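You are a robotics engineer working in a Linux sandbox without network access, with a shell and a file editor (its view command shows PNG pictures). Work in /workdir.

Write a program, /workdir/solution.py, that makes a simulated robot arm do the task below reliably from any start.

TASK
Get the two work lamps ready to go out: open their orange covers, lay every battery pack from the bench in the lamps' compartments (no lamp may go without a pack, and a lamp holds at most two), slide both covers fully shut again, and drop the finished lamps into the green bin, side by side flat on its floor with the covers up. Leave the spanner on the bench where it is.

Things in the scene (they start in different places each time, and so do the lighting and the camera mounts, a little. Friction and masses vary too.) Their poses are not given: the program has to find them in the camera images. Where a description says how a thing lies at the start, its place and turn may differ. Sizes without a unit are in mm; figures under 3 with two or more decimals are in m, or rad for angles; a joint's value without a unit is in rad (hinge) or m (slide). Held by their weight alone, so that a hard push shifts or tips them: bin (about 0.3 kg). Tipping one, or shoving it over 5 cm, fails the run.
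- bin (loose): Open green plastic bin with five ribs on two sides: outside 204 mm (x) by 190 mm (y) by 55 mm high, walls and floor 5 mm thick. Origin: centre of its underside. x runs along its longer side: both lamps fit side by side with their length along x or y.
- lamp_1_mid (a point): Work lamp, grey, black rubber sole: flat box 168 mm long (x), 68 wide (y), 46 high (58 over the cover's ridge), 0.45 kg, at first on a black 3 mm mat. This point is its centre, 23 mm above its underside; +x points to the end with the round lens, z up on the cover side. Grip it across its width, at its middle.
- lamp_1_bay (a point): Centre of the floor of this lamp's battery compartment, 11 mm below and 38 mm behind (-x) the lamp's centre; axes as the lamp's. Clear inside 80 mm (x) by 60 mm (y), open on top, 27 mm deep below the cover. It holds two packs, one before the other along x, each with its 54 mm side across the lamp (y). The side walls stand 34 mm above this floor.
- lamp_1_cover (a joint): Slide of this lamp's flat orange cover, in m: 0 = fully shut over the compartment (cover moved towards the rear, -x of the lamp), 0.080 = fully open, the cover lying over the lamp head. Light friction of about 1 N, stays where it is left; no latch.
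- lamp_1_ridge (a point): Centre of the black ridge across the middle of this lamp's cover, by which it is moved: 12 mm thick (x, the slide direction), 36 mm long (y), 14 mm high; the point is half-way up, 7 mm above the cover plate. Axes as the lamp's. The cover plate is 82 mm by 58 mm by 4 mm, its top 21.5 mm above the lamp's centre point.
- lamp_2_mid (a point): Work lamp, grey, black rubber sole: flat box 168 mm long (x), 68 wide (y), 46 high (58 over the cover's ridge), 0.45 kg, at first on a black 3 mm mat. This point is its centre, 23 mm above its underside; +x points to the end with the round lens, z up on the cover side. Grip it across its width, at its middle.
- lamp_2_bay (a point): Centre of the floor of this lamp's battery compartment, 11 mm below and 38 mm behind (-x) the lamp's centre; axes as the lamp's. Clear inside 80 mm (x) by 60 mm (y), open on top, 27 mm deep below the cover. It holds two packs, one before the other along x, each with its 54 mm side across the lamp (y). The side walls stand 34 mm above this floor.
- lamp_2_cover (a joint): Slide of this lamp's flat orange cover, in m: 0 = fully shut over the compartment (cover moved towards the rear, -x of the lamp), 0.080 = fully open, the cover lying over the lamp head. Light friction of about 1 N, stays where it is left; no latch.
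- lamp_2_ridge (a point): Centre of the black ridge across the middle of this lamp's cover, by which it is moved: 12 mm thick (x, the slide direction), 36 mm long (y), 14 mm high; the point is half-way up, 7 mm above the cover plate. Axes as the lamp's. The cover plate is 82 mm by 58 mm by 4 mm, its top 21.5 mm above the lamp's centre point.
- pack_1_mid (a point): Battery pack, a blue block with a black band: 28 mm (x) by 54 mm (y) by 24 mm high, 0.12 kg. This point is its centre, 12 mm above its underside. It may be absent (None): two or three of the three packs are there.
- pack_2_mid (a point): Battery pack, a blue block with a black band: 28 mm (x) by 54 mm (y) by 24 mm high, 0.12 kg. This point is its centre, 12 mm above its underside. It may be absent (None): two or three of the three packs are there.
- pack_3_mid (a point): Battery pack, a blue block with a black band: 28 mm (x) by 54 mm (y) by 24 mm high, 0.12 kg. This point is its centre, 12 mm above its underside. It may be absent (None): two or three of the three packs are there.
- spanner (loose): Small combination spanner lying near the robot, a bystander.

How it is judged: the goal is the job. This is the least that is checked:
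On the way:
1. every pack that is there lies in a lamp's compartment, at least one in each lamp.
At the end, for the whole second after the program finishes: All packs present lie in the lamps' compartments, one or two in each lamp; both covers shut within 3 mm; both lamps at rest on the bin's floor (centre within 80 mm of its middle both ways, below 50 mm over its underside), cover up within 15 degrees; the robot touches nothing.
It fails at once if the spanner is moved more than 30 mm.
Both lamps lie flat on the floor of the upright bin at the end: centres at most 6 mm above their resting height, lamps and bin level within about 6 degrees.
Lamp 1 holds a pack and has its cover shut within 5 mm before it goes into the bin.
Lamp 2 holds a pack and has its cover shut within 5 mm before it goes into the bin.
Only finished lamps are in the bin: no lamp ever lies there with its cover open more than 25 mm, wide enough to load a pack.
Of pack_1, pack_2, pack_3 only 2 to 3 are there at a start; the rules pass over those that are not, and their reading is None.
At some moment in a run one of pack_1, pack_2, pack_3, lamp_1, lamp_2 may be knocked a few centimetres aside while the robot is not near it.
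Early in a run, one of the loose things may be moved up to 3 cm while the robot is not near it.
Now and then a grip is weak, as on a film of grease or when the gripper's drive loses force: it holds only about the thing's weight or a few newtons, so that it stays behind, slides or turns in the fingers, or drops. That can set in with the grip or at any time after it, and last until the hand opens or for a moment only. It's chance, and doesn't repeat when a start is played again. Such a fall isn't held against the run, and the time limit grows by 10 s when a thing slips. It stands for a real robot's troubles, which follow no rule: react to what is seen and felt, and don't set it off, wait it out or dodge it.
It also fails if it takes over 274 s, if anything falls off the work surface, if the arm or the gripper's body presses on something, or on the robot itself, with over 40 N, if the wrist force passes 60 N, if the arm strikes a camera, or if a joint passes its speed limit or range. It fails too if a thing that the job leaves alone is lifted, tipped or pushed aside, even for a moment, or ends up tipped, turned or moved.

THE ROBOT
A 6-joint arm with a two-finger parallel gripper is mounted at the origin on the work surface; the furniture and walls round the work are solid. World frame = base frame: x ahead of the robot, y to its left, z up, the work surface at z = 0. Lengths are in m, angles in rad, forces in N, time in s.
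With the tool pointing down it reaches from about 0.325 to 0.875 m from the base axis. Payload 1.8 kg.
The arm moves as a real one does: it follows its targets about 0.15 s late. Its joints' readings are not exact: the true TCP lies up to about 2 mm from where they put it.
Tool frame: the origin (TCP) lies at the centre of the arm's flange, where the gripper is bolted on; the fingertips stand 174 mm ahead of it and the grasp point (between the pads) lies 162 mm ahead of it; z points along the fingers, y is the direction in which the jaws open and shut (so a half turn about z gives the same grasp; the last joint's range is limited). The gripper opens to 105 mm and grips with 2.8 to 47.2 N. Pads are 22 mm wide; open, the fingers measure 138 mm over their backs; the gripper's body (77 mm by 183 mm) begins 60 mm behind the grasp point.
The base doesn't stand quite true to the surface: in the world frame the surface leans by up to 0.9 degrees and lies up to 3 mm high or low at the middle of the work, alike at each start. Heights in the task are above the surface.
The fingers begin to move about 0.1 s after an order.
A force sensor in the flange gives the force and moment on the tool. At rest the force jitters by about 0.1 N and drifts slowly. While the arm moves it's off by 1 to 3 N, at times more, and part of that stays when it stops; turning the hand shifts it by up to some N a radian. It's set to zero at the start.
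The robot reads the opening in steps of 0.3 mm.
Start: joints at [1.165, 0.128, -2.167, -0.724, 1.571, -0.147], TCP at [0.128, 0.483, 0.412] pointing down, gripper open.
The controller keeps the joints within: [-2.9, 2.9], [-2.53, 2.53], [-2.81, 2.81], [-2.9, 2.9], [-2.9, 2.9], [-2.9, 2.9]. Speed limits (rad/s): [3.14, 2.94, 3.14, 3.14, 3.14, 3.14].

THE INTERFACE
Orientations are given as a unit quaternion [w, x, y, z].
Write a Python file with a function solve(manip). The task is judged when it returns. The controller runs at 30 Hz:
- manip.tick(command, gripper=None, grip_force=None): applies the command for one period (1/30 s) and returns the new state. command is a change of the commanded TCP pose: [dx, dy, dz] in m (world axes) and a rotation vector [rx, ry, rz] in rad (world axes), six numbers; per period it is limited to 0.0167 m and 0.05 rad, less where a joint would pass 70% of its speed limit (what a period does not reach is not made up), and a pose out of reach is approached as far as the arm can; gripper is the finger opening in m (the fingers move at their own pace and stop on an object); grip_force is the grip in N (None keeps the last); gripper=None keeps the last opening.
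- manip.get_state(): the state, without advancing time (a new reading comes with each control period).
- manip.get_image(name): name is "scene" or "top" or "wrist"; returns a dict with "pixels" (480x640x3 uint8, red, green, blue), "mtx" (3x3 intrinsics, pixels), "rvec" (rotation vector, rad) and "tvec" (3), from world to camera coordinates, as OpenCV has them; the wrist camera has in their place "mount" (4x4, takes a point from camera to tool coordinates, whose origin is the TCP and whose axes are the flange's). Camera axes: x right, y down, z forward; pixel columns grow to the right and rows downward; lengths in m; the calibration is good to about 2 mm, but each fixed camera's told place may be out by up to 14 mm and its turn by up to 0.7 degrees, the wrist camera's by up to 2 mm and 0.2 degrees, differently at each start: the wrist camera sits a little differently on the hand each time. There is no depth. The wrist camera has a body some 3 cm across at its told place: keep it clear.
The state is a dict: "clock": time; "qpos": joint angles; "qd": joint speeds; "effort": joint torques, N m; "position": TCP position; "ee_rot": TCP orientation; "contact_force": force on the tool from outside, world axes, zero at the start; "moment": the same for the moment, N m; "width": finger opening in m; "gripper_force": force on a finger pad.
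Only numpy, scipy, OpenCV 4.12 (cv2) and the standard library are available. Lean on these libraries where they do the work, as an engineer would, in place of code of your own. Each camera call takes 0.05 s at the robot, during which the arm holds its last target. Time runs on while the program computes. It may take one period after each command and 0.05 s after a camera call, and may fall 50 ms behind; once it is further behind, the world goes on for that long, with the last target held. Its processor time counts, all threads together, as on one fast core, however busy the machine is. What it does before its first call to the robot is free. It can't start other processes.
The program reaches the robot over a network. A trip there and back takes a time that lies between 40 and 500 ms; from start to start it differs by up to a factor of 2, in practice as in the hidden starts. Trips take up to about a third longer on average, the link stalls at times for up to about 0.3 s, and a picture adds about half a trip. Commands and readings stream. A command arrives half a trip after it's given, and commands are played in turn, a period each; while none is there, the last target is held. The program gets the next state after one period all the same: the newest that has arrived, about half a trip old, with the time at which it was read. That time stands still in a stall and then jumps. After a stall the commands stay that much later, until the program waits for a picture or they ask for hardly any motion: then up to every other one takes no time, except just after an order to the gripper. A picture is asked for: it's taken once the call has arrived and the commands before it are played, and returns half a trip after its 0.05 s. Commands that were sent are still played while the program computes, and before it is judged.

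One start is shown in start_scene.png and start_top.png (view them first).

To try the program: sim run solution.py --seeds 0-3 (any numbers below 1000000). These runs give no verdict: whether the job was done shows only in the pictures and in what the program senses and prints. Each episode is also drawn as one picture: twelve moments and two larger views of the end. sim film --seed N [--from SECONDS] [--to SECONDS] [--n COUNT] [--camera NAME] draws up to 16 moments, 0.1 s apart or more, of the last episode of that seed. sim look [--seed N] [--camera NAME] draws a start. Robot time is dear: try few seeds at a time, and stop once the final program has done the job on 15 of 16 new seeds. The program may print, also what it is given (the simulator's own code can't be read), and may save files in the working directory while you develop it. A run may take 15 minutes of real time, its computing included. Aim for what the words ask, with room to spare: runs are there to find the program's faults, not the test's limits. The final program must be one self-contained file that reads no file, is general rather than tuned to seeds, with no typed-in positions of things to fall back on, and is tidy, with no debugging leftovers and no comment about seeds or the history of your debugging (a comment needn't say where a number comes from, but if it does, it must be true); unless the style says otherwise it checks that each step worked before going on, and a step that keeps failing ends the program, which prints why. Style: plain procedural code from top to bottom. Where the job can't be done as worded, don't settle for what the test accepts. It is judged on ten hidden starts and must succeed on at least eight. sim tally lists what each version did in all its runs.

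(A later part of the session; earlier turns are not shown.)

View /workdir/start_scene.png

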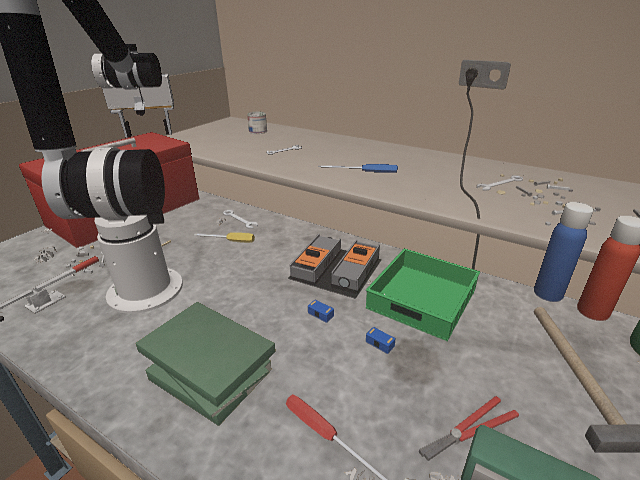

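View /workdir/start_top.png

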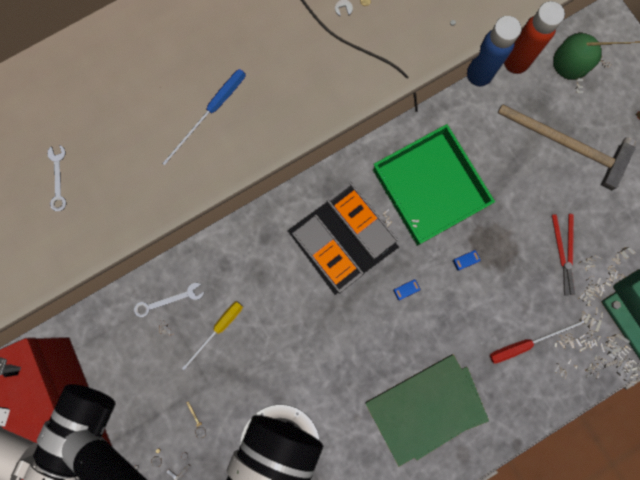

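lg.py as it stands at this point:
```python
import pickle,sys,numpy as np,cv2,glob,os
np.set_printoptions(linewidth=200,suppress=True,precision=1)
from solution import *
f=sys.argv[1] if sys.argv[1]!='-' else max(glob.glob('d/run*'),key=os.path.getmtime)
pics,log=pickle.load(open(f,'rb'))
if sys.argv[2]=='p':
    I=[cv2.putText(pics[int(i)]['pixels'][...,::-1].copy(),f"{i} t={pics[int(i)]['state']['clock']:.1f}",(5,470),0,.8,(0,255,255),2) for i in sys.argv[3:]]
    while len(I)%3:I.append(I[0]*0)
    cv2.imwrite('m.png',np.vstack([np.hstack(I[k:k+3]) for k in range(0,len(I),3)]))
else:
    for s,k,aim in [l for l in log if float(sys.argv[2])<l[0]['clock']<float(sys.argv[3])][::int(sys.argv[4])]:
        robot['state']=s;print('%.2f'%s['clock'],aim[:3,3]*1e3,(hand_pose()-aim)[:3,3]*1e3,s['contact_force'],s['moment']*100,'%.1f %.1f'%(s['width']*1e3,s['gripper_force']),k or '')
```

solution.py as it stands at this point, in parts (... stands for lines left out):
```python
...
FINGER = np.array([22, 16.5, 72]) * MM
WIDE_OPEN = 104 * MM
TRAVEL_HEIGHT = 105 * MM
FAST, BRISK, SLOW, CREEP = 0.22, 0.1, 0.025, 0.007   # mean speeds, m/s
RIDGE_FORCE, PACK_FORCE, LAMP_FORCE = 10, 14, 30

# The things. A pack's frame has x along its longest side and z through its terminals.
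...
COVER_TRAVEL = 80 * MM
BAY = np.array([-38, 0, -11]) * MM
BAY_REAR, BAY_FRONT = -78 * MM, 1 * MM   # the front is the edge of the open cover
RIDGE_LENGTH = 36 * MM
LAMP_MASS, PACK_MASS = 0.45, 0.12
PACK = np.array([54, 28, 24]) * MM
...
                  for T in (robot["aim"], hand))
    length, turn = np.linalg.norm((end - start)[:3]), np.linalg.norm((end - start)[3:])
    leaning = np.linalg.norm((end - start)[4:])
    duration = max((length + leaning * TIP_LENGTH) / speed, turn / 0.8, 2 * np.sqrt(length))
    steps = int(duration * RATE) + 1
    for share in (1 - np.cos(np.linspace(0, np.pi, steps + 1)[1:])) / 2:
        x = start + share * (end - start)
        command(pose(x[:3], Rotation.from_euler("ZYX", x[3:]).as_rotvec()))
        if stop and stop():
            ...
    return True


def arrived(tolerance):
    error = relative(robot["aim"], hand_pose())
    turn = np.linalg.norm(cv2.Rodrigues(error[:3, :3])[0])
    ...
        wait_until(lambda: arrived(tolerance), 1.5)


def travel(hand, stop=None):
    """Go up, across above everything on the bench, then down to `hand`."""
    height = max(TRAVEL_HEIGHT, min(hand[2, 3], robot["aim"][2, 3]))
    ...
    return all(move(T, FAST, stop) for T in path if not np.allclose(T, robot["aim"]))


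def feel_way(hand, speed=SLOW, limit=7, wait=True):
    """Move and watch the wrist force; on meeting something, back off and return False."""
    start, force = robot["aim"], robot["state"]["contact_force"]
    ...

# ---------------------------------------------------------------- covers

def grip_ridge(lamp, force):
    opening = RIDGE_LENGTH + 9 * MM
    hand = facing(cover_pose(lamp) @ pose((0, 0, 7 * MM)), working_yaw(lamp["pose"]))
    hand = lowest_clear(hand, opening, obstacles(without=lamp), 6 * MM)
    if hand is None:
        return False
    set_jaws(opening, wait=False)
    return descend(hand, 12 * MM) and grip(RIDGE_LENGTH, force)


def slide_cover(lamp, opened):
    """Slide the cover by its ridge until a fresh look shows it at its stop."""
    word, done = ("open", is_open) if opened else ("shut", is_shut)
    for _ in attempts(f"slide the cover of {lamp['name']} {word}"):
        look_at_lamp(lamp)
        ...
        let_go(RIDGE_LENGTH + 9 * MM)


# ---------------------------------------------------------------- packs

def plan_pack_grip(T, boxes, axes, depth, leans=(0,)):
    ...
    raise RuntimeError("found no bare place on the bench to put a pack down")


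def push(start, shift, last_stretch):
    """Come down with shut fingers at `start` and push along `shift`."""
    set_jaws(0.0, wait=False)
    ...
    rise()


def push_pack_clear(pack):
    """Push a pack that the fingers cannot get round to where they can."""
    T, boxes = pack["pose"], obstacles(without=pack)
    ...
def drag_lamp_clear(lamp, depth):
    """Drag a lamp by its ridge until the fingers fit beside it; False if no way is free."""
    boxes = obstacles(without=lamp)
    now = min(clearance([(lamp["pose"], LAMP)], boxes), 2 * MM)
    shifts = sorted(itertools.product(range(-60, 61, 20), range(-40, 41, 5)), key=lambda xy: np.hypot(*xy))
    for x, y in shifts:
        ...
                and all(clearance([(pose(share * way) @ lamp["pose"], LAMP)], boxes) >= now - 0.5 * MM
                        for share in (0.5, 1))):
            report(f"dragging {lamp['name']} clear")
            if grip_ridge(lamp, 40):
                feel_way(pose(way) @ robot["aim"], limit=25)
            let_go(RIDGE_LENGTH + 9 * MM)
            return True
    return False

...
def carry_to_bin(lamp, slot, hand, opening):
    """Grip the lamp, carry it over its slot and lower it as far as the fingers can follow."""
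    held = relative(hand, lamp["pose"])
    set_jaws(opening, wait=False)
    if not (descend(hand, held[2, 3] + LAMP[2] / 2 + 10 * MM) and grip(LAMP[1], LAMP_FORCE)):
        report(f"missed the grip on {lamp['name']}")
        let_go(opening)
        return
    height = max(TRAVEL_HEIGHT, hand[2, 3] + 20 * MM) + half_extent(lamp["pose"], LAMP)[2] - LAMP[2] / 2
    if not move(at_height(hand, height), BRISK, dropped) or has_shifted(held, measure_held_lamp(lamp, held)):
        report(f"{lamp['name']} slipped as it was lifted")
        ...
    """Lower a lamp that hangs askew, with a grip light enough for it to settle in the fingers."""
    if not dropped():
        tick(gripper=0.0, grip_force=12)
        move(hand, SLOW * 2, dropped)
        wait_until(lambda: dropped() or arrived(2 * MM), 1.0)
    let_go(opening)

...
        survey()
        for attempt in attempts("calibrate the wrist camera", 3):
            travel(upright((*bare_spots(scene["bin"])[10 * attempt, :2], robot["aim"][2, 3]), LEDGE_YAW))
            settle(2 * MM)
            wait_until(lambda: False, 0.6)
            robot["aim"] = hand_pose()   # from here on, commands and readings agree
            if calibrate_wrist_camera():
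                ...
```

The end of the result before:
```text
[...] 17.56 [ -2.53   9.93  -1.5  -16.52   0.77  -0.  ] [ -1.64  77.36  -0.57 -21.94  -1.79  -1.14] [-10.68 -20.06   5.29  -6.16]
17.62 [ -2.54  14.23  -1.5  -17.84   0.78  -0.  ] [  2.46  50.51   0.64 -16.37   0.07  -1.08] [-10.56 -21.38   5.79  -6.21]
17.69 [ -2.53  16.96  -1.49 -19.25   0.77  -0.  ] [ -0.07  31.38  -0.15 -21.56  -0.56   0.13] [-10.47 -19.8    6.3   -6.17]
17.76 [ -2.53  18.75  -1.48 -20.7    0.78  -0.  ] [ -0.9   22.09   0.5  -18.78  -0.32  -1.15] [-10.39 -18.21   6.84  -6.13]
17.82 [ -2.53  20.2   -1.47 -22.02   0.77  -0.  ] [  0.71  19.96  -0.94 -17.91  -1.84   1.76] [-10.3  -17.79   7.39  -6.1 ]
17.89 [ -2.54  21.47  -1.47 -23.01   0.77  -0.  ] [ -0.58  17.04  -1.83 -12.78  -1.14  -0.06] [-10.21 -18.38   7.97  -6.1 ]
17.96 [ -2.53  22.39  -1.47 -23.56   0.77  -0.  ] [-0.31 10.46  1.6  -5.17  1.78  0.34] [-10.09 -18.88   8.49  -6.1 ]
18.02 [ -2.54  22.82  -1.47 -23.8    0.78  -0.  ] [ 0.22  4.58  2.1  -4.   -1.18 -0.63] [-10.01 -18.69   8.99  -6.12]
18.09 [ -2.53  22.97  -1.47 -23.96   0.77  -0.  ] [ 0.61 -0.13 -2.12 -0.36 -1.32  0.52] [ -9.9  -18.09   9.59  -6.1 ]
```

```bash
cd /workdir; rm part1.py part2.py; cat > ed.py <<'E'
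s=open('/workdir/solution.py').read()
def rep(a,b):
    global s
    assert s.count(a)==1,(s.count(a),a);s=s.replace(a,b)
def between(a,b,new):
    global s
    i=s.index(a);j=s.index(b,i);s=s[:i]+new+s[j:]
def save(): open('/workdir/solution.py','w').write(s)
E
python3 - <<'E'
import sys;sys.path.insert(0,'/workdir')
from ed import *
rep('FAST, BRISK, SLOW, CREEP = 0.22, 0.1, 0.025, 0.007   # mean speeds, m/s','FAST, BRISK, SLOW, CREEP = 0.2, 0.09, 0.025, 0.006   # speeds, m/s')
rep('RIDGE_FORCE, PACK_FORCE, LAMP_FORCE = 10, 14, 30','PACK_FORCE, LAMP_FORCE = 14, 30')
rep('turn / 0.8, 2 * np.sqrt(length))','turn / 0.75, 2.4 * np.sqrt(length))')
rep('''    for share in (1 - np.cos(np.linspace(0, np.pi, steps + 1)[1:])) / 2:
        x = start + share * (end - start)''','''    for t in np.linspace(0, 1, steps + 1)[1:]:
        x = start + t ** 3 * (10 - 15 * t + 6 * t * t) * (end - start)''')
between('def arrived','def travel','''def lag():
    return np.linalg.norm((robot["aim"] - hand_pose())[:3, 3])


def settle():
    """Wait for the arm to come to rest; make up any part of a move that it left out."""
    def at_rest():
        return lag() < 3 * MM and np.abs(robot["state"]["qd"]).max() < 0.012

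    if not wait_until(at_rest, 2.5) and lag() > 3 * MM:
        goal, robot["aim"] = robot["aim"], hand_pose()
        move(goal, BRISK)
        wait_until(at_rest, 2.5)


''')
between('def feel_way','def rise','''def feel_way(hand, slow_stretch=0.0, limit=7, top_speed=BRISK):
    """Go straight to `hand` without turning; on meeting a force, back off and return False.

    The joints stick and then jump when they start from rest, so this is one unbroken move
    that slows towards its end, and it steers against any drift off its line."""
    way = (hand - robot["aim"])[:3, 3]
    left = np.linalg.norm(way)
    way /= max(left, 1e-9)
    force, speed, steer = robot["state"]["contact_force"], 0.0, np.zeros(3)

    def blocked():
        return np.linalg.norm(robot["state"]["contact_force"] - force) > limit

    while left > 0 and not blocked():
        speed = min(speed + 0.25 / RATE, top_speed, CREEP + 2.5 * left, SLOW + 3 * max(left - slow_stretch, 0))
        left = max(left - speed / RATE, 0)
        error = (hand - hand_pose())[:3, 3]
        steer += 0.25 * (0.7 * np.clip(error - way * (error @ way), -2 * MM, 2 * MM) - steer)
        command(pose(steer - way * left) @ hand)
    wait_until(lambda: blocked() or (hand - hand_pose())[:3, 3] @ way < 0.7 * MM, 1.0)
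    if not blocked():
        return True
    step = ((hand_pose() - robot["aim"])[:3, 3] @ way - 2 * MM) / 2 * way
    for _ in range(2):
        command(pose(step) @ robot["aim"])
    wait_until(lambda: lag() < 2 * MM, 1.0)
    return False


def descend(hand, slow_stretch, stop=None):
    """Come down onto `hand` in the plane of the pads, slowly over the last stretch."""
    up = np.array([0, 0, 1]) - hand[:3, 1] * hand[2, 1]
    above = pose(up / up[2] * max(TRAVEL_HEIGHT - hand[2, 3], slow_stretch)) @ hand
    if not travel(above, stop):
        return False
    wait_until(lambda: lag() < 2.5 * MM, 1.5)
    return not (stop and stop()) and feel_way(hand, slow_stretch)


''')
between('def grip_ridge','# ---------------------------------------------------------------- packs','''def push(start, shift, slow_stretch):
    """Come down with shut fingers at `start` and push along `shift`; True if it got there."""
    set_jaws(0.0, wait=False)
    done = descend(start, slow_stretch) and feel_way(pose(shift) @ start, limit=18, top_speed=0.06)
    move(pose(-3 * MM * shift / np.linalg.norm(shift)) @ robot["aim"], BRISK)
    rise()
    return done


def plan_cover_push(lamp, goal):
    """Where the shut fingers start, beside the ridge, and their way to bring the cover to goal."""
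    cover, way = cover_pose(lamp), np.sign(goal - lamp["slide"])
    beside = facing(cover @ pose((-way * 23 * MM, 0, 7.5 * MM)), working_yaw(lamp["pose"]))
    ridge, boxes = [(cover @ pose((0, 0, 9 * MM)), RIDGE)], obstacles(without=lamp)
    for lean in np.radians((0, -12, 12, -24, 24)):
        start = raised(beside, FINGER[0] / 2 * abs(np.sin(lean))) @ pose(rotvec=(0, lean, 0))
        gap = clearance(hand_boxes(start, 0.6 * MM), ridge) / np.cos(lean)
        shift = cover[:3, 0] * (way * gap + goal - lamp["slide"])
        if min(hand_clearance(T, 0, boxes) for T in (start, pose(shift) @ start)) > 2 * MM:
            return start, shift
    raise RuntimeError(f"the hand has no room to slide the cover of {lamp['name']}")


def slide_cover(lamp, opened):
    """Push the cover by its ridge until a fresh look shows it at its stop."""
    word, done, goal = ("open", is_open, COVER_TRAVEL + 1 * MM) if opened else ("shut", is_shut, -1 * MM)
    for _ in attempts(f"slide the cover of {lamp['name']} {word}"):
        look_at_lamp(lamp)
        if done(lamp):
            report(f"{lamp['name']} is {word}")
            return
        if push(*plan_cover_push(lamp, goal), 10 * MM):
            lamp["slide"] = np.clip(goal, 0, COVER_TRAVEL)


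''')
between('def push(start, shift, last_stretch)','def push_pack_clear','')
rep('RIDGE_LENGTH = 36 * MM','RIDGE = np.array([12, 36, 14]) * MM')
rep('''            if grip_ridge(lamp, 40):
                feel_way(pose(way) @ robot["aim"], limit=25)
            let_go(RIDGE_LENGTH + 9 * MM)
''','''            set_jaws(opening, wait=False)
            if descend(hand, 12 * MM) and grip(RIDGE[1], LAMP_FORCE):
                move(raised(hand, 2 * MM), SLOW)   # takes most of the weight off the rubber sole
                feel_way(pose(way) @ robot["aim"], limit=25, top_speed=SLOW)
                move(raised(robot["aim"], -1.5 * MM), SLOW)
            let_go(opening)
''')
rep('''    now = min(clearance([(lamp''','''    opening = RIDGE[1] + 9 * MM
    hand = facing(cover_pose(lamp) @ pose((0, 0, 7 * MM)), working_yaw(lamp["pose"]))
    hand = lowest_clear(hand, opening, boxes, 6 * MM)
    if hand is None:
        return False
    now = min(clearance([(lamp''')
rep('''        move(hand, SLOW * 2, dropped)
        wait_until(lambda: dropped() or arrived(2 * MM), 1.0)''','''        move(hand, SLOW * 2, dropped)
        wait_until(lambda: dropped() or lag() < 2 * MM, 1.0)''')
rep('''            settle(2 * MM)
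            wait_until(lambda: False, 0.6)''','''            settle()
            wait_until(lambda: False, 0.5)''')
save()
E
cat >> dev.py <<'E'
_fw=feel_way
def feel_way(hand,slow_stretch=0.0,**k):
    L=robot['manip'].log;n=len(L);way=(hand-robot['aim'])[:3,3];way/=np.linalg.norm(way);r=_fw(hand,slow_stretch,**k)
    keep=robot['state'];E=[];F=[]
    for s,_,_ in L[n:]:
        robot['state']=s;e=(hand_pose()-hand)[:3,3];a=e@way;F.append(np.linalg.norm(s['contact_force']-L[n][0]['contact_force']))
        if a>-(slow_stretch or 1):E.append(np.linalg.norm(e-a*way))
    robot['state']=keep
    if E:report(f"      feel dev first {E[0]*1e3:.1f} max {max(E)*1e3:.1f} end {e*1e3} F {max(F):.1f}")
    return r
E
sim run dev.py --seeds 2
```

```text
seed 2: ran (179.9 s, 1.52 s of it while the program computed)
  peaks (forces smoothed over 0.04 s; joint_speed as a share of its limit): {'wrist_N': 9.81, 'joint_speed': 0.57}
  printed:
       0.1 s  found the bin, two lamps and 3 packs
       4.0 s      [1] calibrate_wrist_camera True [ 0.7 -0.4 -0.1]
       5.5 s      [2] look_at_bin [ 468.6 -156.    26.8] y31.7 t0.0
       8.1 s      [4] look_at_lamp lamp 1 [ 527.  -315.1   25.4] y26.4 t0.0 s=11.0 []
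      10.8 s      [6] look_at_lamp lamp 2 [ 571.  -409.6   24.1] y-153.7 t0.0 s=22.0 []
      11.2 s      [7] look_at_lamp lamp 2 [ 570.8 -409.6   24.4] y-153.7 t0.0 s=21.8 []
      13.6 s        feel dev first 0.9 max 1.9 end [-0.9  1.7  0.2] F 1.5
      15.5 s        feel dev first 3.1 max 3.6 end [ 0.5  0.4 -0.1] F 3.2
      17.3 s      [8] look_at_lamp lamp 2 [ 568.6 -411.1   24.4] y-153.8 t0.0 s=78.8 []
      17.3 s  lamp 2 is open
      19.0 s      [9] look_at_lamp lamp 1 [ 527.4 -315.2   25.8] y26.4 t0.0 s=10.8 []
      21.2 s        feel dev first 1.1 max 1.8 end [-1.2  1.1  0.5] F 1.8
      23.6 s        feel dev first 2.2 max 2.7 end [-0.5 -0.5  0. ] F 11.8
      25.5 s      [10] look_at_lamp lamp 1 [ 527.2 -315.4   24.5] y26.3 t0.0 s=80.0 []
      25.5 s  lamp 1 is open
      28.3 s      [11] look_at_pack True [ 303.8 -329.4   11.3] y-64.1 t0.0 q1.00 True
      31.7 s        feel dev first 1.1 max 2.6 end [ 0.3 -0.6  0.6] F 1.4
      32.2 s      [11] grip True w27.8 f14.0
      35.0 s      [12] measure_held_pack [-0.5  0.   1.4] y0.0 t0.0 exp [0. 0. 2.] y0.0 t0.0
      39.0 s        feel dev first 0.7 max 2.2 end [-0.6  0.1  0.5] F 1.2
      42.8 s      [13] look_at_lamp lamp 1 [ 527.1 -315.3   24.5] y26.3 t0.0 s=79.8 ['[-37.3   0.9  -0.8] y90.0 t0.0']
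      42.8 s  lamp 1 holds 1
      45.3 s      [14] look_at_pack True [ 382.1 -339.    10.6] y-47.4 t0.0 q1.00 True
      48.9 s        feel dev first 2.4 max 3.1 end [0.6 0.  0.6] F 1.6
      49.4 s      [14] grip True w27.8 f14.0
      53.1 s      [16] measure_held_pack [-0.1  0.   1.8] y-0.2 t0.1 exp [ 0. -0.  2.] y-0.0 t0.0
      57.1 s        feel dev first 0.4 max 2.1 end [-0.2  0.3  0.6] F 1.8
      60.9 s      [17] look_at_lamp lamp 2 [ 544.1 -380.6   25. ] y-156.2 t0.0 s=79.0 ['[-35.5  -1.2  -1.8] y-89.8 t0.0']
      60.9 s  lamp 2 holds 1
      62.4 s      [18] look_at_lamp lamp 1 [ 526.4 -313.9   24.3] y23.9 t0.0 s=80.0 ['[-37.   -0.8  -0.3] y91.3 t0.0']
      65.6 s        feel dev first 0.9 max 1.7 end [ 0.7 -0.1  0.6] F 1.1
      66.8 s        feel dev first 1.0 max 1.0 end [-0.6 -0.3  0.1] F 1.5
      68.7 s      [19] look_at_lamp lamp 1 [ 526.3 -314.    24.6] y23.9 t0.0 s=79.8 ['[-15.3  -2.   -1.1] y90.1 t0.0']
      71.4 s      [20] look_at_pack True [431.8  89.4   9.8] y118.1 t0.0 q1.00 True
      74.7 s        feel dev first 0.7 max 1.2 end [ 0.4 -0.6  0.5] F 1.7
      75.2 s      [20] grip True w54.0 f14.0
      75.8 s  the pack did not come up
      79.8 s      [21] look_at_lamp lamp 1 [ 526.5 -314.2   24.7] y23.9 t0.0 s=79.8 ['[-15.3  -2.   -1.2] y89.9 t0.0']
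      82.5 s      [22] look_at_pack True [434.1  85.9   9.8] y-57.4 t0.0 q1.00 True
      86.1 s        feel dev first 1.0 max 1.3 end [0.  0.6 0.5] F 1.7
      86.6 s      [22] grip True w54.0 f14.0
      87.6 s  moving a pack to where it can be gripped better
      90.4 s        feel dev first 2.0 max 2.2 end [0.4 0.  0.7] F 2.3
      94.5 s      [23] look_at_lamp lamp 1 [ 526.3 -314.2   24.5] y23.9 t0.0 s=80.0 ['[-15.2  -2.   -1.2] y90.1 t0.0']
      97.7 s      [24] look_at_pack True [372.6  65.1  10.5] y-60.8 t0.0 q1.00 True
     100.6 s        feel dev first 0.3 max 1.8 end [ 1.1 -0.   0.6] F 1.9
     101.1 s      [24] grip True w27.8 f14.0
     104.3 s      [25] measure_held_pack [-0.4 -0.1 -7. ] y-0.1 t0.1 exp [ 0.  0. -4.] y-0.0 t0.0
     108.6 s        feel dev first 0.6 max 1.8 end [ 1.7 -0.7  0.9] F 1.1
     112.3 s      [26] look_at_lamp lamp 1 [ 526.3 -314.    24.6] y23.9 t0.0 s=79.8 ['[-52.    1.2  -0.4] y89.7 t0.0', '[-15.2  -1.9  -1.1] y89.9 t0.0']
     112.3 s  lamp 1 holds 2
     112.7 s      [27] look_at_lamp lamp 1 [ 526.4 -314.1   24.6] y23.9 t0.0 s=79.8 ['[-51.9   1.2  -0.3] y89.7 t0.0', '[-15.2  -1.9  -1. ] y89.8 t0.0']
     115.4 s        feel dev first 1.4 max 1.4 end [0.6 1.1 0.4] F 1.1
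     118.5 s        feel dev first 1.2 max 2.8 end [1.8 0.5 0.3] F 2.6
     120.7 s      [28] look_at_lamp lamp 1 [ 526.6 -313.8   24.4] y23.9 t0.0 s=0.0 ['[-51.9   1.2  -0.3] y89.7 t0.0', '[-15.2  -1.9  -1. ] y89.8 t0.0']
     120.7 s  lamp 1 is shut
     122.0 s      [29] look_at_lamp lamp 2 [ 544.5 -380.7   25.1] y-156.2 t0.0 s=79.0 ['[-35.5  -1.3  -1.5] y-90.0 t0.0']
     124.2 s        feel dev first 0.2 max 0.3 end [-0.   0.3  0.5] F 1.1
     126.2 s        feel dev first 0.6 max 3.9 end [-0.2 -0.4  0.1] F 2.7
     128.4 s      [30] look_at_lamp lamp 2 [ 545.8 -380.5   24.2] y-156.3 t0.0 s=0.0 ['[-35.5  -1.3  -1.5] y-90.0 t0.0']
     128.4 s  lamp 2 is shut
     130.3 s      [31] look_at_bin [ 468.6 -155.4   26.5] y31.7 t0.0
     132.2 s      [32] look_at_lamp lamp 2 [ 545.3 -380.1   23.2] y-156.4 t0.0 s=0.0 ['[-35.5  -1.3  -1.5] y-90.0 t0.0']
     132.2 s  lamp 2 is shut
     133.6 s      [33] look_at_lamp lamp 1 [ 526.1 -314.    24.6] y23.9 t0.0 s=0.8 ['[-51.9   1.2  -0.3] y89.7 t0.0', '[-15.2  -1.9  -1. ] y89.8 t0.0']
     133.6 s  lamp 1 is shut
     133.6 s  dragging lamp 2 clear
     136.4 s        feel dev first 1.4 max 1.4 end [0.6 1.3 0.4] F 1.7
     136.9 s      [33] grip True w35.7 f30.0
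     138.8 s        feel dev first 2.8 max 4.1 end [ 0.8  0.8 -0.4] F 2.0
     142.1 s      [34] look_at_bin [ 468.5 -155.3   26.5] y31.7 t0.0
     145.1 s      [36] look_at_lamp lamp 2 [ 561.2 -412.3   24. ] y-156.1 t0.0 s=0.2 ['[-35.5  -1.3  -1.5] y-90.0 t0.0']
     145.1 s  lamp 2 is shut
     146.8 s      [37] look_at_lamp lamp 1 [ 526.4 -313.1   24.4] y24.1 t0.0 s=0.0 ['[-51.9   1.2  -0.3] y89.7 t0.0', '[-15.2  -1.9  -1. ] y89.8 t0.0']
     146.8 s  lamp 1 is shut
     150.5 s        feel dev first 1.7 max 1.9 end [ 1.  -0.8  0.7] F 1.7
     151.0 s      [37] grip True w68.0 f30.0
     152.5 s      [38] measure_held_lamp [10.1  0.  -2.3] y0.1 t0.6 exp [11.7  0.  -1. ] y-0.0 t0.0
     154.2 s      [39] measure_held_lamp [10.1  0.1 -2.3] y0.1 t0.5 exp [11.7  0.  -1. ] y-0.0 t0.0
     157.3 s        feel dev first 0.8 max 2.1 end [ 1.8 -0.7  0.7] F 1.3
     159.8 s      [40] look_at_bin [ 468.7 -155.8   26.8] y31.7 t0.0
     161.5 s      [41] look_at_lamp lamp 1 [ 451.4 -128.3   26.9] y31.8 t0.0 s=0.8 ['[-51.9   1.2  -0.3] y89.7 t0.0', '[-15.2  -1.9  -1. ] y89.8 t0.0']
     161.5 s  lamp 1 is shut
     163.7 s      [42] look_at_lamp lamp 2 [ 560.8 -412.5   24.3] y-156.1 t0.0 s=0.0 ['[-35.5  -1.3  -1.5] y-90.0 t0.0']
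     163.7 s  lamp 2 is shut
     167.4 s        feel dev first 1.5 max 2.5 end [ 0.9 -0.7  0.6] F 1.8
     167.9 s      [42] grip True w67.7 f30.0
     169.2 s      [43] measure_held_lamp [ -7.2   0.1 -11. ] y180.0 t0.2 exp [ -7.5   0.  -10. ] y-180.0 t0.0
     171.0 s      [44] measure_held_lamp [ -7.1   0.1 -11. ] y180.0 t0.2 exp [ -7.5   0.  -10. ] y-180.0 t0.0
     173.1 s        feel dev first 1.2 max 2.1 end [0.7 1.  0.7] F 1.5
     175.5 s      [45] look_at_bin [ 468.5 -155.5   26.5] y31.8 t0.0
     177.0 s      [46] look_at_lamp lamp 2 [ 496.2 -194.7   27. ] y-148.1 t0.0 s=0.2 ['[-35.5  -1.3  -1.5] y-90.0 t0.0']
     177.0 s  lamp 2 is shut
     178.3 s      [47] look_at_lamp lamp 1 [ 451.5 -128.2   26.9] y31.8 t0.0 s=0.8 ['[-51.9   1.2  -0.3] y89.7 t0.0', '[-15.2  -1.9  -1. ] y89.8 t0.0']
     178.3 s  lamp 1 is shut
     178.3 s  done: both lamps lie in the bin, loaded and shut
    /workdir/d/run_220241976.pkl
seed 2 drawn, picture: /workdir/pics/film_5_2.png
1 run
```

View /workdir/pics/film_5_2.png

```bash
cd /workdir; python3 lg.py - p 8 12 15 19 25 26 33 43 46; python3 lg.py - 74.5 77 2; python3 lg.py - 36 39.2 3 | cut -c1-60;python3 lg.py - 123.9 126.3 2 | cut -c1-75
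```

View /workdir/m.png

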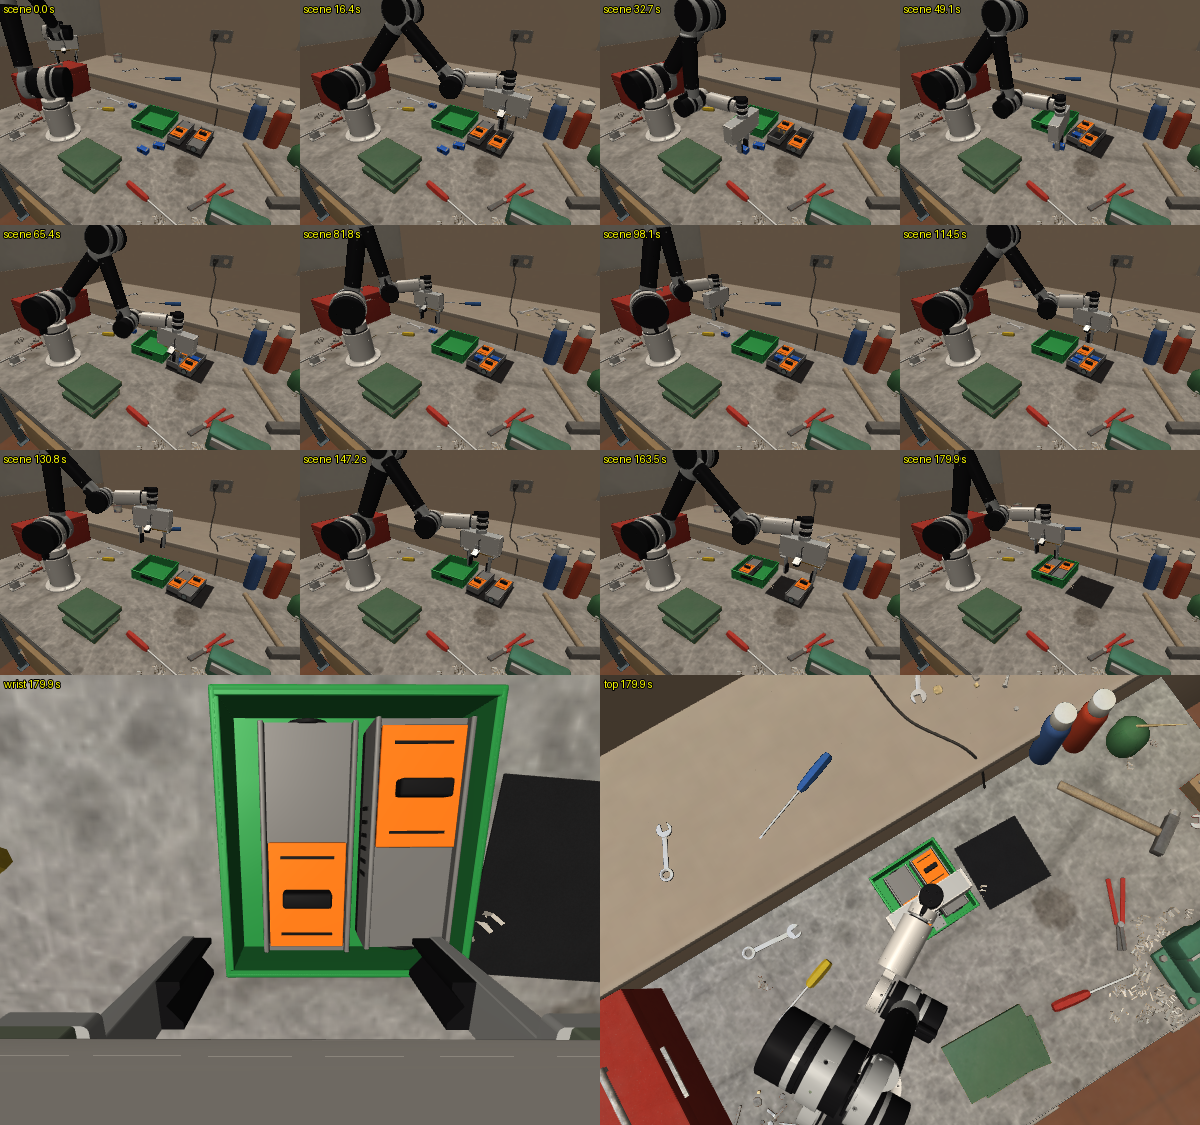

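```text
74.53 [431.9  89.8   8. ] [ 0.1 -1.1  1.9] [-1.7 -1.3  0.3] [-7.2 10.  -2.1] 66.0 0.0 
74.59 [431.8  89.8   7.8] [ 0.3 -1.1  1.4] [-1.7 -1.2  0.3] [-6.5  9.6 -3.1] 66.0 0.0 
74.67 [431.8  89.8   7.8] [ 0.4 -1.1  0.8] [-2.  -1.   0.5] [-7.3  9.7 -2.7] 66.0 0.0 
74.73 [431.8  89.8   7.8] [ 0.3 -1.1  0.3] [-1.9 -1.3  0.4] [-7.2 10.5 -3. ] 66.0 0.0 {'gripper': 0.0, 'grip_force': 14}
74.80 [431.8  89.8   7.8] [ 0.2 -1.1  0. ] [-1.4 -1.   0.1] [-6.5 10.9 -3.6] 66.0 0.0 
74.87 [431.8  89.8   7.8] [ 0.2 -1.1 -0. ] [-1.6 -1.   0.1] [-6.8 10.7 -2.8] 66.0 0.0 
74.93 [431.8  89.8   7.8] [ 0.2 -1.1  0. ] [-1.6 -0.9  0.3] [-6.8  9.8 -3. ] 63.8 0.0 
75.00 [431.8  89.8   7.8] [ 0.2 -1.   0. ] [-1.7  2.4 -0. ] [33.3  9.7  2.8] 54.2 0.1 
75.07 [431.8  89.8   7.8] [ 0.2 -1.1  0. ] [-1.7 -1.1  0.1] [-1.3 12.7 -2.4] 54.0 14.0 
75.13 [431.8  89.8   7.8] [ 0.2 -1.1  0. ] [-2.  -0.8  0.2] [-1.8 13.2 -2.9] 54.0 14.0 
75.20 [431.8  89.8   7.8] [ 0.2 -0.7  0. ] [-1.4 -1.5  0.2] [-9.   9.4 -3.9] 54.0 14.0 
75.27 [431.8  89.8   7.9] [ 0.1 -0.3 -0. ] [-1.4 -1.4  0.3] [-9.4  9.9 -4.2] 54.0 8.3 
75.33 [431.8  89.8   8.7] [ 0.  -0.1 -0.8] [-1.7 -1.6  0.3] [-9.1  9.4 -3.7] 54.0 8.0 
75.40 [431.8  89.8  11.3] [ 0.  -0.  -3.4] [-1.7 -1.7  0.2] [-10.2   9.8  -4.3] 54.0 7.9 
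75.47 [431.8  89.8  16.3] [ 0.   0.  -8.4] [-1.7 -1.7  0.2] [-9.5 10.  -4.4] 54.0 7.9 
75.53 [431.8  89.8  23.7] [  0.    0.  -15.8] [-2.1 -2.  -0.4] [-7.6 16.5 -3.1] 54.0 7.9 
75.59 [431.8  89.8  33.3] [  0.9   0.  -23.9] [-2.5 -0.7 -1. ] [-5.1 17.  -3.4] 54.0 7.9 
75.67 [431.8  89.8  44.4] [  1.4  -0.  -30.9] [-1.6 -1.4 -1.7] [-7.  13.1 -3.1] 54.0 7.9 
75.73 [431.8  89.8  56.4] [  1.7  -0.  -35.7] [-1.8 -1.1 -1.8] [-4.2 14.8 -2.4] 53.4 7.9 
75.80 [431.8  89.8  68.4] [  2.    0.  -38.2] [-2.7 -1.3 -1.7] [-3.2 12.6 -2. ] 33.2 0.0 {'gripper': np.float64(0.066)}
75.87 [431.8  89.8  68.4] [  2.5  -0.  -27.1] [-1.5 -0.8 -0.5] [-6.  11.2 -2.8] 10.1 0.0 
75.92 [431.8  89.8  68.4] [  3.   -0.  -16.5] [-1.9 -1.8 -0.4] [-5.5 12.7 -2.2] 3.1 0.0 
76.00 [431.8  89.8  68.4] [ 5.2 -0.  -2.8] [-1.3 -1.2  1. ] [-5.1  9.2 -3.8] 3.4 0.0 
76.07 [431.8  89.8  68.4] [ 6.3 -0.   3.5] [-1.5 -1.   1.1] [-4.5  7.4 -3.5] 12.9 0.0 
76.13 [431.8  89.8  68.4] [ 4.7 -0.   3.1] [-1.3 -0.8  0.3] [-5.7 10.8 -2.3] 25.0 0.0 
76.20 [431.8  89.8  68.4] [ 2.8 -0.   1.6] [-1.7 -0.9 -0.3] [-7.  12.7 -2.3] 37.7 0.0 
76.27 [431.8  89.8  68.4] [ 1.9 -0.   1. ] [-1.1 -1.2 -0.2] [-6.7 11.  -2.9] 50.3 0.0 
76.33 [431.8  89.8  68.4] [1.3 0.  0.6] [-1.5 -1.2 -0.1] [-6.2 11.6 -2.8] 61.3 0.0 
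76.40 [431.8  89.8  68.4] [0.9 0.  0.4] [-1.1 -1.2  0.3] [-6.1 11.5 -2.6] 64.9 0.0 
76.46 [431.8  89.8  68.5] [0.6 0.  0.1] [-1.2 -1.4 -0.1] [-6.4 10.6 -2.8] 65.8 0.0 
76.53 [431.8  89.8  71. ] [ 0.4  0.  -2.4] [-1.2 -1.3 -0.1] [-6.1 10.9 -2.1] 66.0 0.0 
76.60 [431.8  89.8  77.4] [ 0.2  0.  -9.1] [-1.3 -1.5  0.4] [-6.4 10.9 -2.3] 66.0 0.0 
76.67 [431.8  89.8  86.7] [ -0.7   0.  -19.3] [-1.2 -1.4  0.6] [-7.  10.2 -3.3] 66.0 0.0 
76.73 [431.8  89.8  96. ] [ -2.5   0.  -28.8] [-1.9 -0.4 -0.9] [-6.9 11.5 -3.1] 66.0 0.0 
76.80 [431.8  89.8 102.5] [ -3.3   0.1 -31.2] [-1.7 -1.4 -1.6] [-5.7 11.7 -2.8] 66.0 0.0 
76.87 [431.8  89.8 104.9] [ -2.9   0.1 -25.3] [-1.8 -0.8 -0.8] [-5.7 10.9 -2.8] 66.0 0.0 
76.93 [431.8  89.8 105. ] [ -1.6   0.  -15.1] [-2.4 -0.8  0.1] [-5.8  9.7 -3.2] 66.0 0.0 {'gripper': 0.10400000000000001}
36.02 [ 494.9 -331.7  105. ] [ 1.   2.  -0.2] [-4.4  0.6 -0.
36.12 [ 494.6 -332.2  104.2] [0.6 1.3 0.7] [-4.5  1.1 -1.1] 
36.22 [ 494.6 -332.2  100.8] [0.6 1.2 4.1] [-4.2  1.  -1.4] 
36.31 [ 494.6 -332.1   95. ] [0.2 0.9 9.1] [-4.5  1.  -0.8] 
36.42 [ 494.9 -332.    86.7] [-0.7  0.8 13.3] [-4.8  0.2 -1.
36.52 [ 495.1 -331.9   78. ] [ 0.2 -0.5 17.5] [-4.6  0.3 -0.
36.62 [ 494.8 -331.5   71.4] [ 1.4 -1.7 16.7] [-4.8  0.3 -0.
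36.72 [ 494.3 -330.9   66.6] [ 2.3 -2.6 13. ] [-4.2  0.4 -1.
36.82 [ 493.9 -330.6   63.1] [ 1.9 -2.3  9. ] [-3.8  0.7 -1.
36.92 [ 494.1 -330.7   60.5] [ 0.6 -1.2  6.3] [-4.5  0.1 -1.
37.01 [ 494.6 -331.2   58. ] [-0.4 -0.3  5.9] [-4.3  0.8 -0.
37.12 [ 495.  -331.5   55.5] [-0.8  0.   5.7] [-3.9  0.8 -0.
37.22 [ 495.2 -331.7   53. ] [-1.2  0.4  5.2] [-4.4  0.5 -1.
37.32 [ 495.4 -331.8   50.5] [-1.7  0.8  4.5] [-4.2  0.6 -0.
37.42 [ 495.6 -332.    48. ] [-2.2  1.2  4. ] [-4.8  0.7 -0.
37.52 [ 495.8 -332.1   45.5] [-2.6  1.5  3.6] [-4.4  0.6 -0.
37.59 [ 496.  -332.3   43. ] [-2.9  1.8  4. ] [-4.6  0.2 -0.
37.59 [ 496.1 -332.4   40.5] [-3.1  1.9  6.5] [-4.6  0.2 -0.
37.81 [ 496.2 -332.5   38. ] [-1.3  0.5  4.9] [-4.3  0.5 -1.
37.92 [ 495.6 -332.    35.5] [-0.6 -0.2  6.7] [-4.6  0.3 -0.
38.02 [ 495.1 -331.6   33. ] [ 0.6 -1.2  9.3] [-4.3  0.3 -0.
38.12 [ 494.6 -331.1   30.7] [ 1.3 -1.9  9.7] [-4.2  0.6 -1.
38.21 [ 494.4 -330.9   28.8] [ 1.4 -1.9  8.8] [-4.6  0.7 -1.
38.32 [ 494.3 -330.9   27.4] [ 1.5 -2.   7.7] [-5.1  0.4 -0.
38.42 [ 494.3 -330.8   26.3] [ 1.7 -2.2  6.9] [-4.4  0.2 -1.
38.52 [ 494.2 -330.8   25.5] [ 1.9 -2.3  6. ] [-4.5  0.4 -1.
38.61 [ 494.1 -330.7   25.1] [ 1.9 -2.4  5. ] [-4.4  0.6 -0.
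38.72 [ 494.1 -330.7   25.1] [ 1.8 -2.3  3.5] [-4.7  0.3 -0.
38.82 [ 494.1 -330.7   25.1] [ 0.9 -1.5  1.9] [-4.6  0.9 -1.
38.91 [ 494.1 -330.7   25.1] [ 0.3 -1.   0.8] [-4.4  0.5 -0.
39.02 [ 494.1 -330.7   25.1] [ 0.  -0.7  0.2] [-4.3  0.3 -0.
39.12 [ 494.1 -330.7   25.1] [-0.1 -0.6  0.2] [-4.1  0.3 -0.
123.91 [ 485.9 -406.7   53.9] [0.2 0.3 2.9] [-1.5 -1.9 -0.1] [-0.3 -2.5 -3.
123.98 [ 485.9 -406.7   53.2] [0.2 0.4 2.2] [-1.4 -1.2 -0.1] [ 0.9 -2.6 -3.
124.05 [ 485.9 -406.7   52.7] [0.1 0.4 1.6] [-1.4 -1.6  0.4] [-0.2 -2.5 -3.
124.12 [ 485.9 -406.7   52.2] [0.  0.5 1.1] [-1.2 -1.4  0.2] [ 0.5 -1.9 -2.
124.18 [ 485.9 -406.7   52.1] [0.  0.5 0.5] [-1.7 -1.5  0.2] [ 0.6 -2.4 -3.
124.25 [ 486.2 -406.7   52. ] [-0.3  0.5 -0.1] [-1.7 -1.1  0.3] [-0.7 -3.4 
124.31 [ 487.5 -406.2   52. ] [-1.6  0.  -0.5] [-1.5 -1.   0.2] [ 0.5 -2.7 
124.38 [ 489.9 -405.3   52.2] [-3.8 -1.3 -0.9] [-1.9 -1.4 -0.2] [-0.5 -1.1 
124.45 [ 493.1 -403.8   52.4] [-6.3 -3.6 -0.6] [-1.6 -1.3 -0.4] [ 1.1 -2.  
124.52 [ 496.7 -401.9   52.4] [-8.5 -6.2  0.1] [-2.1 -1.5  0.1] [ 0.2  0.1 
124.58 [ 500.1 -399.8   52.1] [-9.  -8.   1.3] [-1.8 -1.8 -0.6] [-1.3  0.1 
124.65 [ 503.5 -397.8   51.8] [-8.6 -8.6  2.4] [-2.3 -2.8 -1.2] [-19.1  11.
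124.72 [ 507.  -396.    51.3] [-8.4 -8.1  2.7] [-3.1 -3.2  0.1] [-23.7   8.
124.78 [ 510.6 -394.2   51. ] [-8.3 -7.2  2.5] [-3.5 -3.1 -0.2] [-21.8   8.
124.85 [ 514.3 -392.6   51. ] [-8.5 -6.3  1.8] [-2.5 -2.7  0.1] [-18.2  10.
124.92 [ 518.1 -391.3   51.2] [-8.9 -5.3  1. ] [-2.8 -3.2  0.5] [-16.3  10.
124.98 [ 522.  -390.    51.5] [-9.1 -4.5  0.1] [-3.2 -2.8  0.5] [-15.1  10.
125.05 [ 525.8 -388.7   51.8] [-9.3 -4.  -0.5] [-3.3 -2.   0.5] [-9.7 13.6 
125.12 [ 529.6 -387.3   52.1] [-9.4 -3.8 -0.8] [-3.2 -0.7  0.2] [ 5.  20.8 
125.18 [ 533.3 -385.8   52.3] [-9.4 -3.7 -1. ] [-3.4 -0.6 -1.1] [ 9.3 24.3 
125.25 [ 537.  -384.3   52.4] [-9.5 -3.8 -1. ] [-2.7 -1.  -1.2] [ 3.9 22.2 
125.31 [ 540.7 -382.7   52.5] [-9.8 -4.3 -0.7] [-2.6 -1.7 -1.6] [ 3.2 22.  
125.38 [ 544.3 -381.    52.4] [-9.1 -4.5 -0.3] [-3.7 -1.1 -1.4] [ 1.5 20.9 
125.45 [ 547.8 -379.3   52.2] [-8.9 -4.7  0.1] [-3.4 -1.4 -0.9] [-0.1 20.6 
125.52 [ 550.8 -377.8   52.1] [-8.2 -4.7  0.4] [-3.7 -1.7 -1.2] [-3.7 19.5 
125.58 [ 553.3 -376.5   51.9] [-7.1 -4.3  0.5] [-3.9 -1.8 -0.9] [-10.9  16.
125.65 [ 555.4 -375.5   51.9] [-5.8 -3.8  0.5] [-3.1 -2.  -1.3] [-18.3  11.
125.71 [ 557.2 -374.7   51.8] [-4.9 -3.4  0.6] [-1.6 -2.1 -1. ] [-24.1   8.
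125.78 [ 558.7 -374.    51.8] [-3.7 -2.9  0.5] [-1.8 -2.7 -0.4] [-25.6   7.
125.85 [ 560.  -373.4   51.8] [-2.6 -2.3  0.5] [-2.6 -3.2 -0.2] [-24.    7.
125.92 [ 561.  -373.    51.8] [-1.9 -1.9  0.5] [-3.  -2.9  0. ] [-21.7   8.
125.98 [ 562.  -372.6   51.9] [-1.3 -1.5  0.4] [-2.6 -2.8  0.3] [-22.7   7.
126.05 [ 562.7 -372.3   51.9] [-0.9 -1.3  0.4] [-2.4 -3.  -0. ] [-23.    8.
126.12 [ 563.4 -372.1   51.9] [-0.5 -1.   0.3] [-2.8 -3.1  0.1] [-19.6   8.
126.18 [ 563.9 -371.8   51.9] [-0.1 -0.8  0.3] [-2.9 -2.9  0.5] [-22.    7.
126.24 [ 564.4 -371.7   51.9] [ 0.1 -0.6  0.2] [-2.5 -2.9  0.8] [-19.1   8.
```

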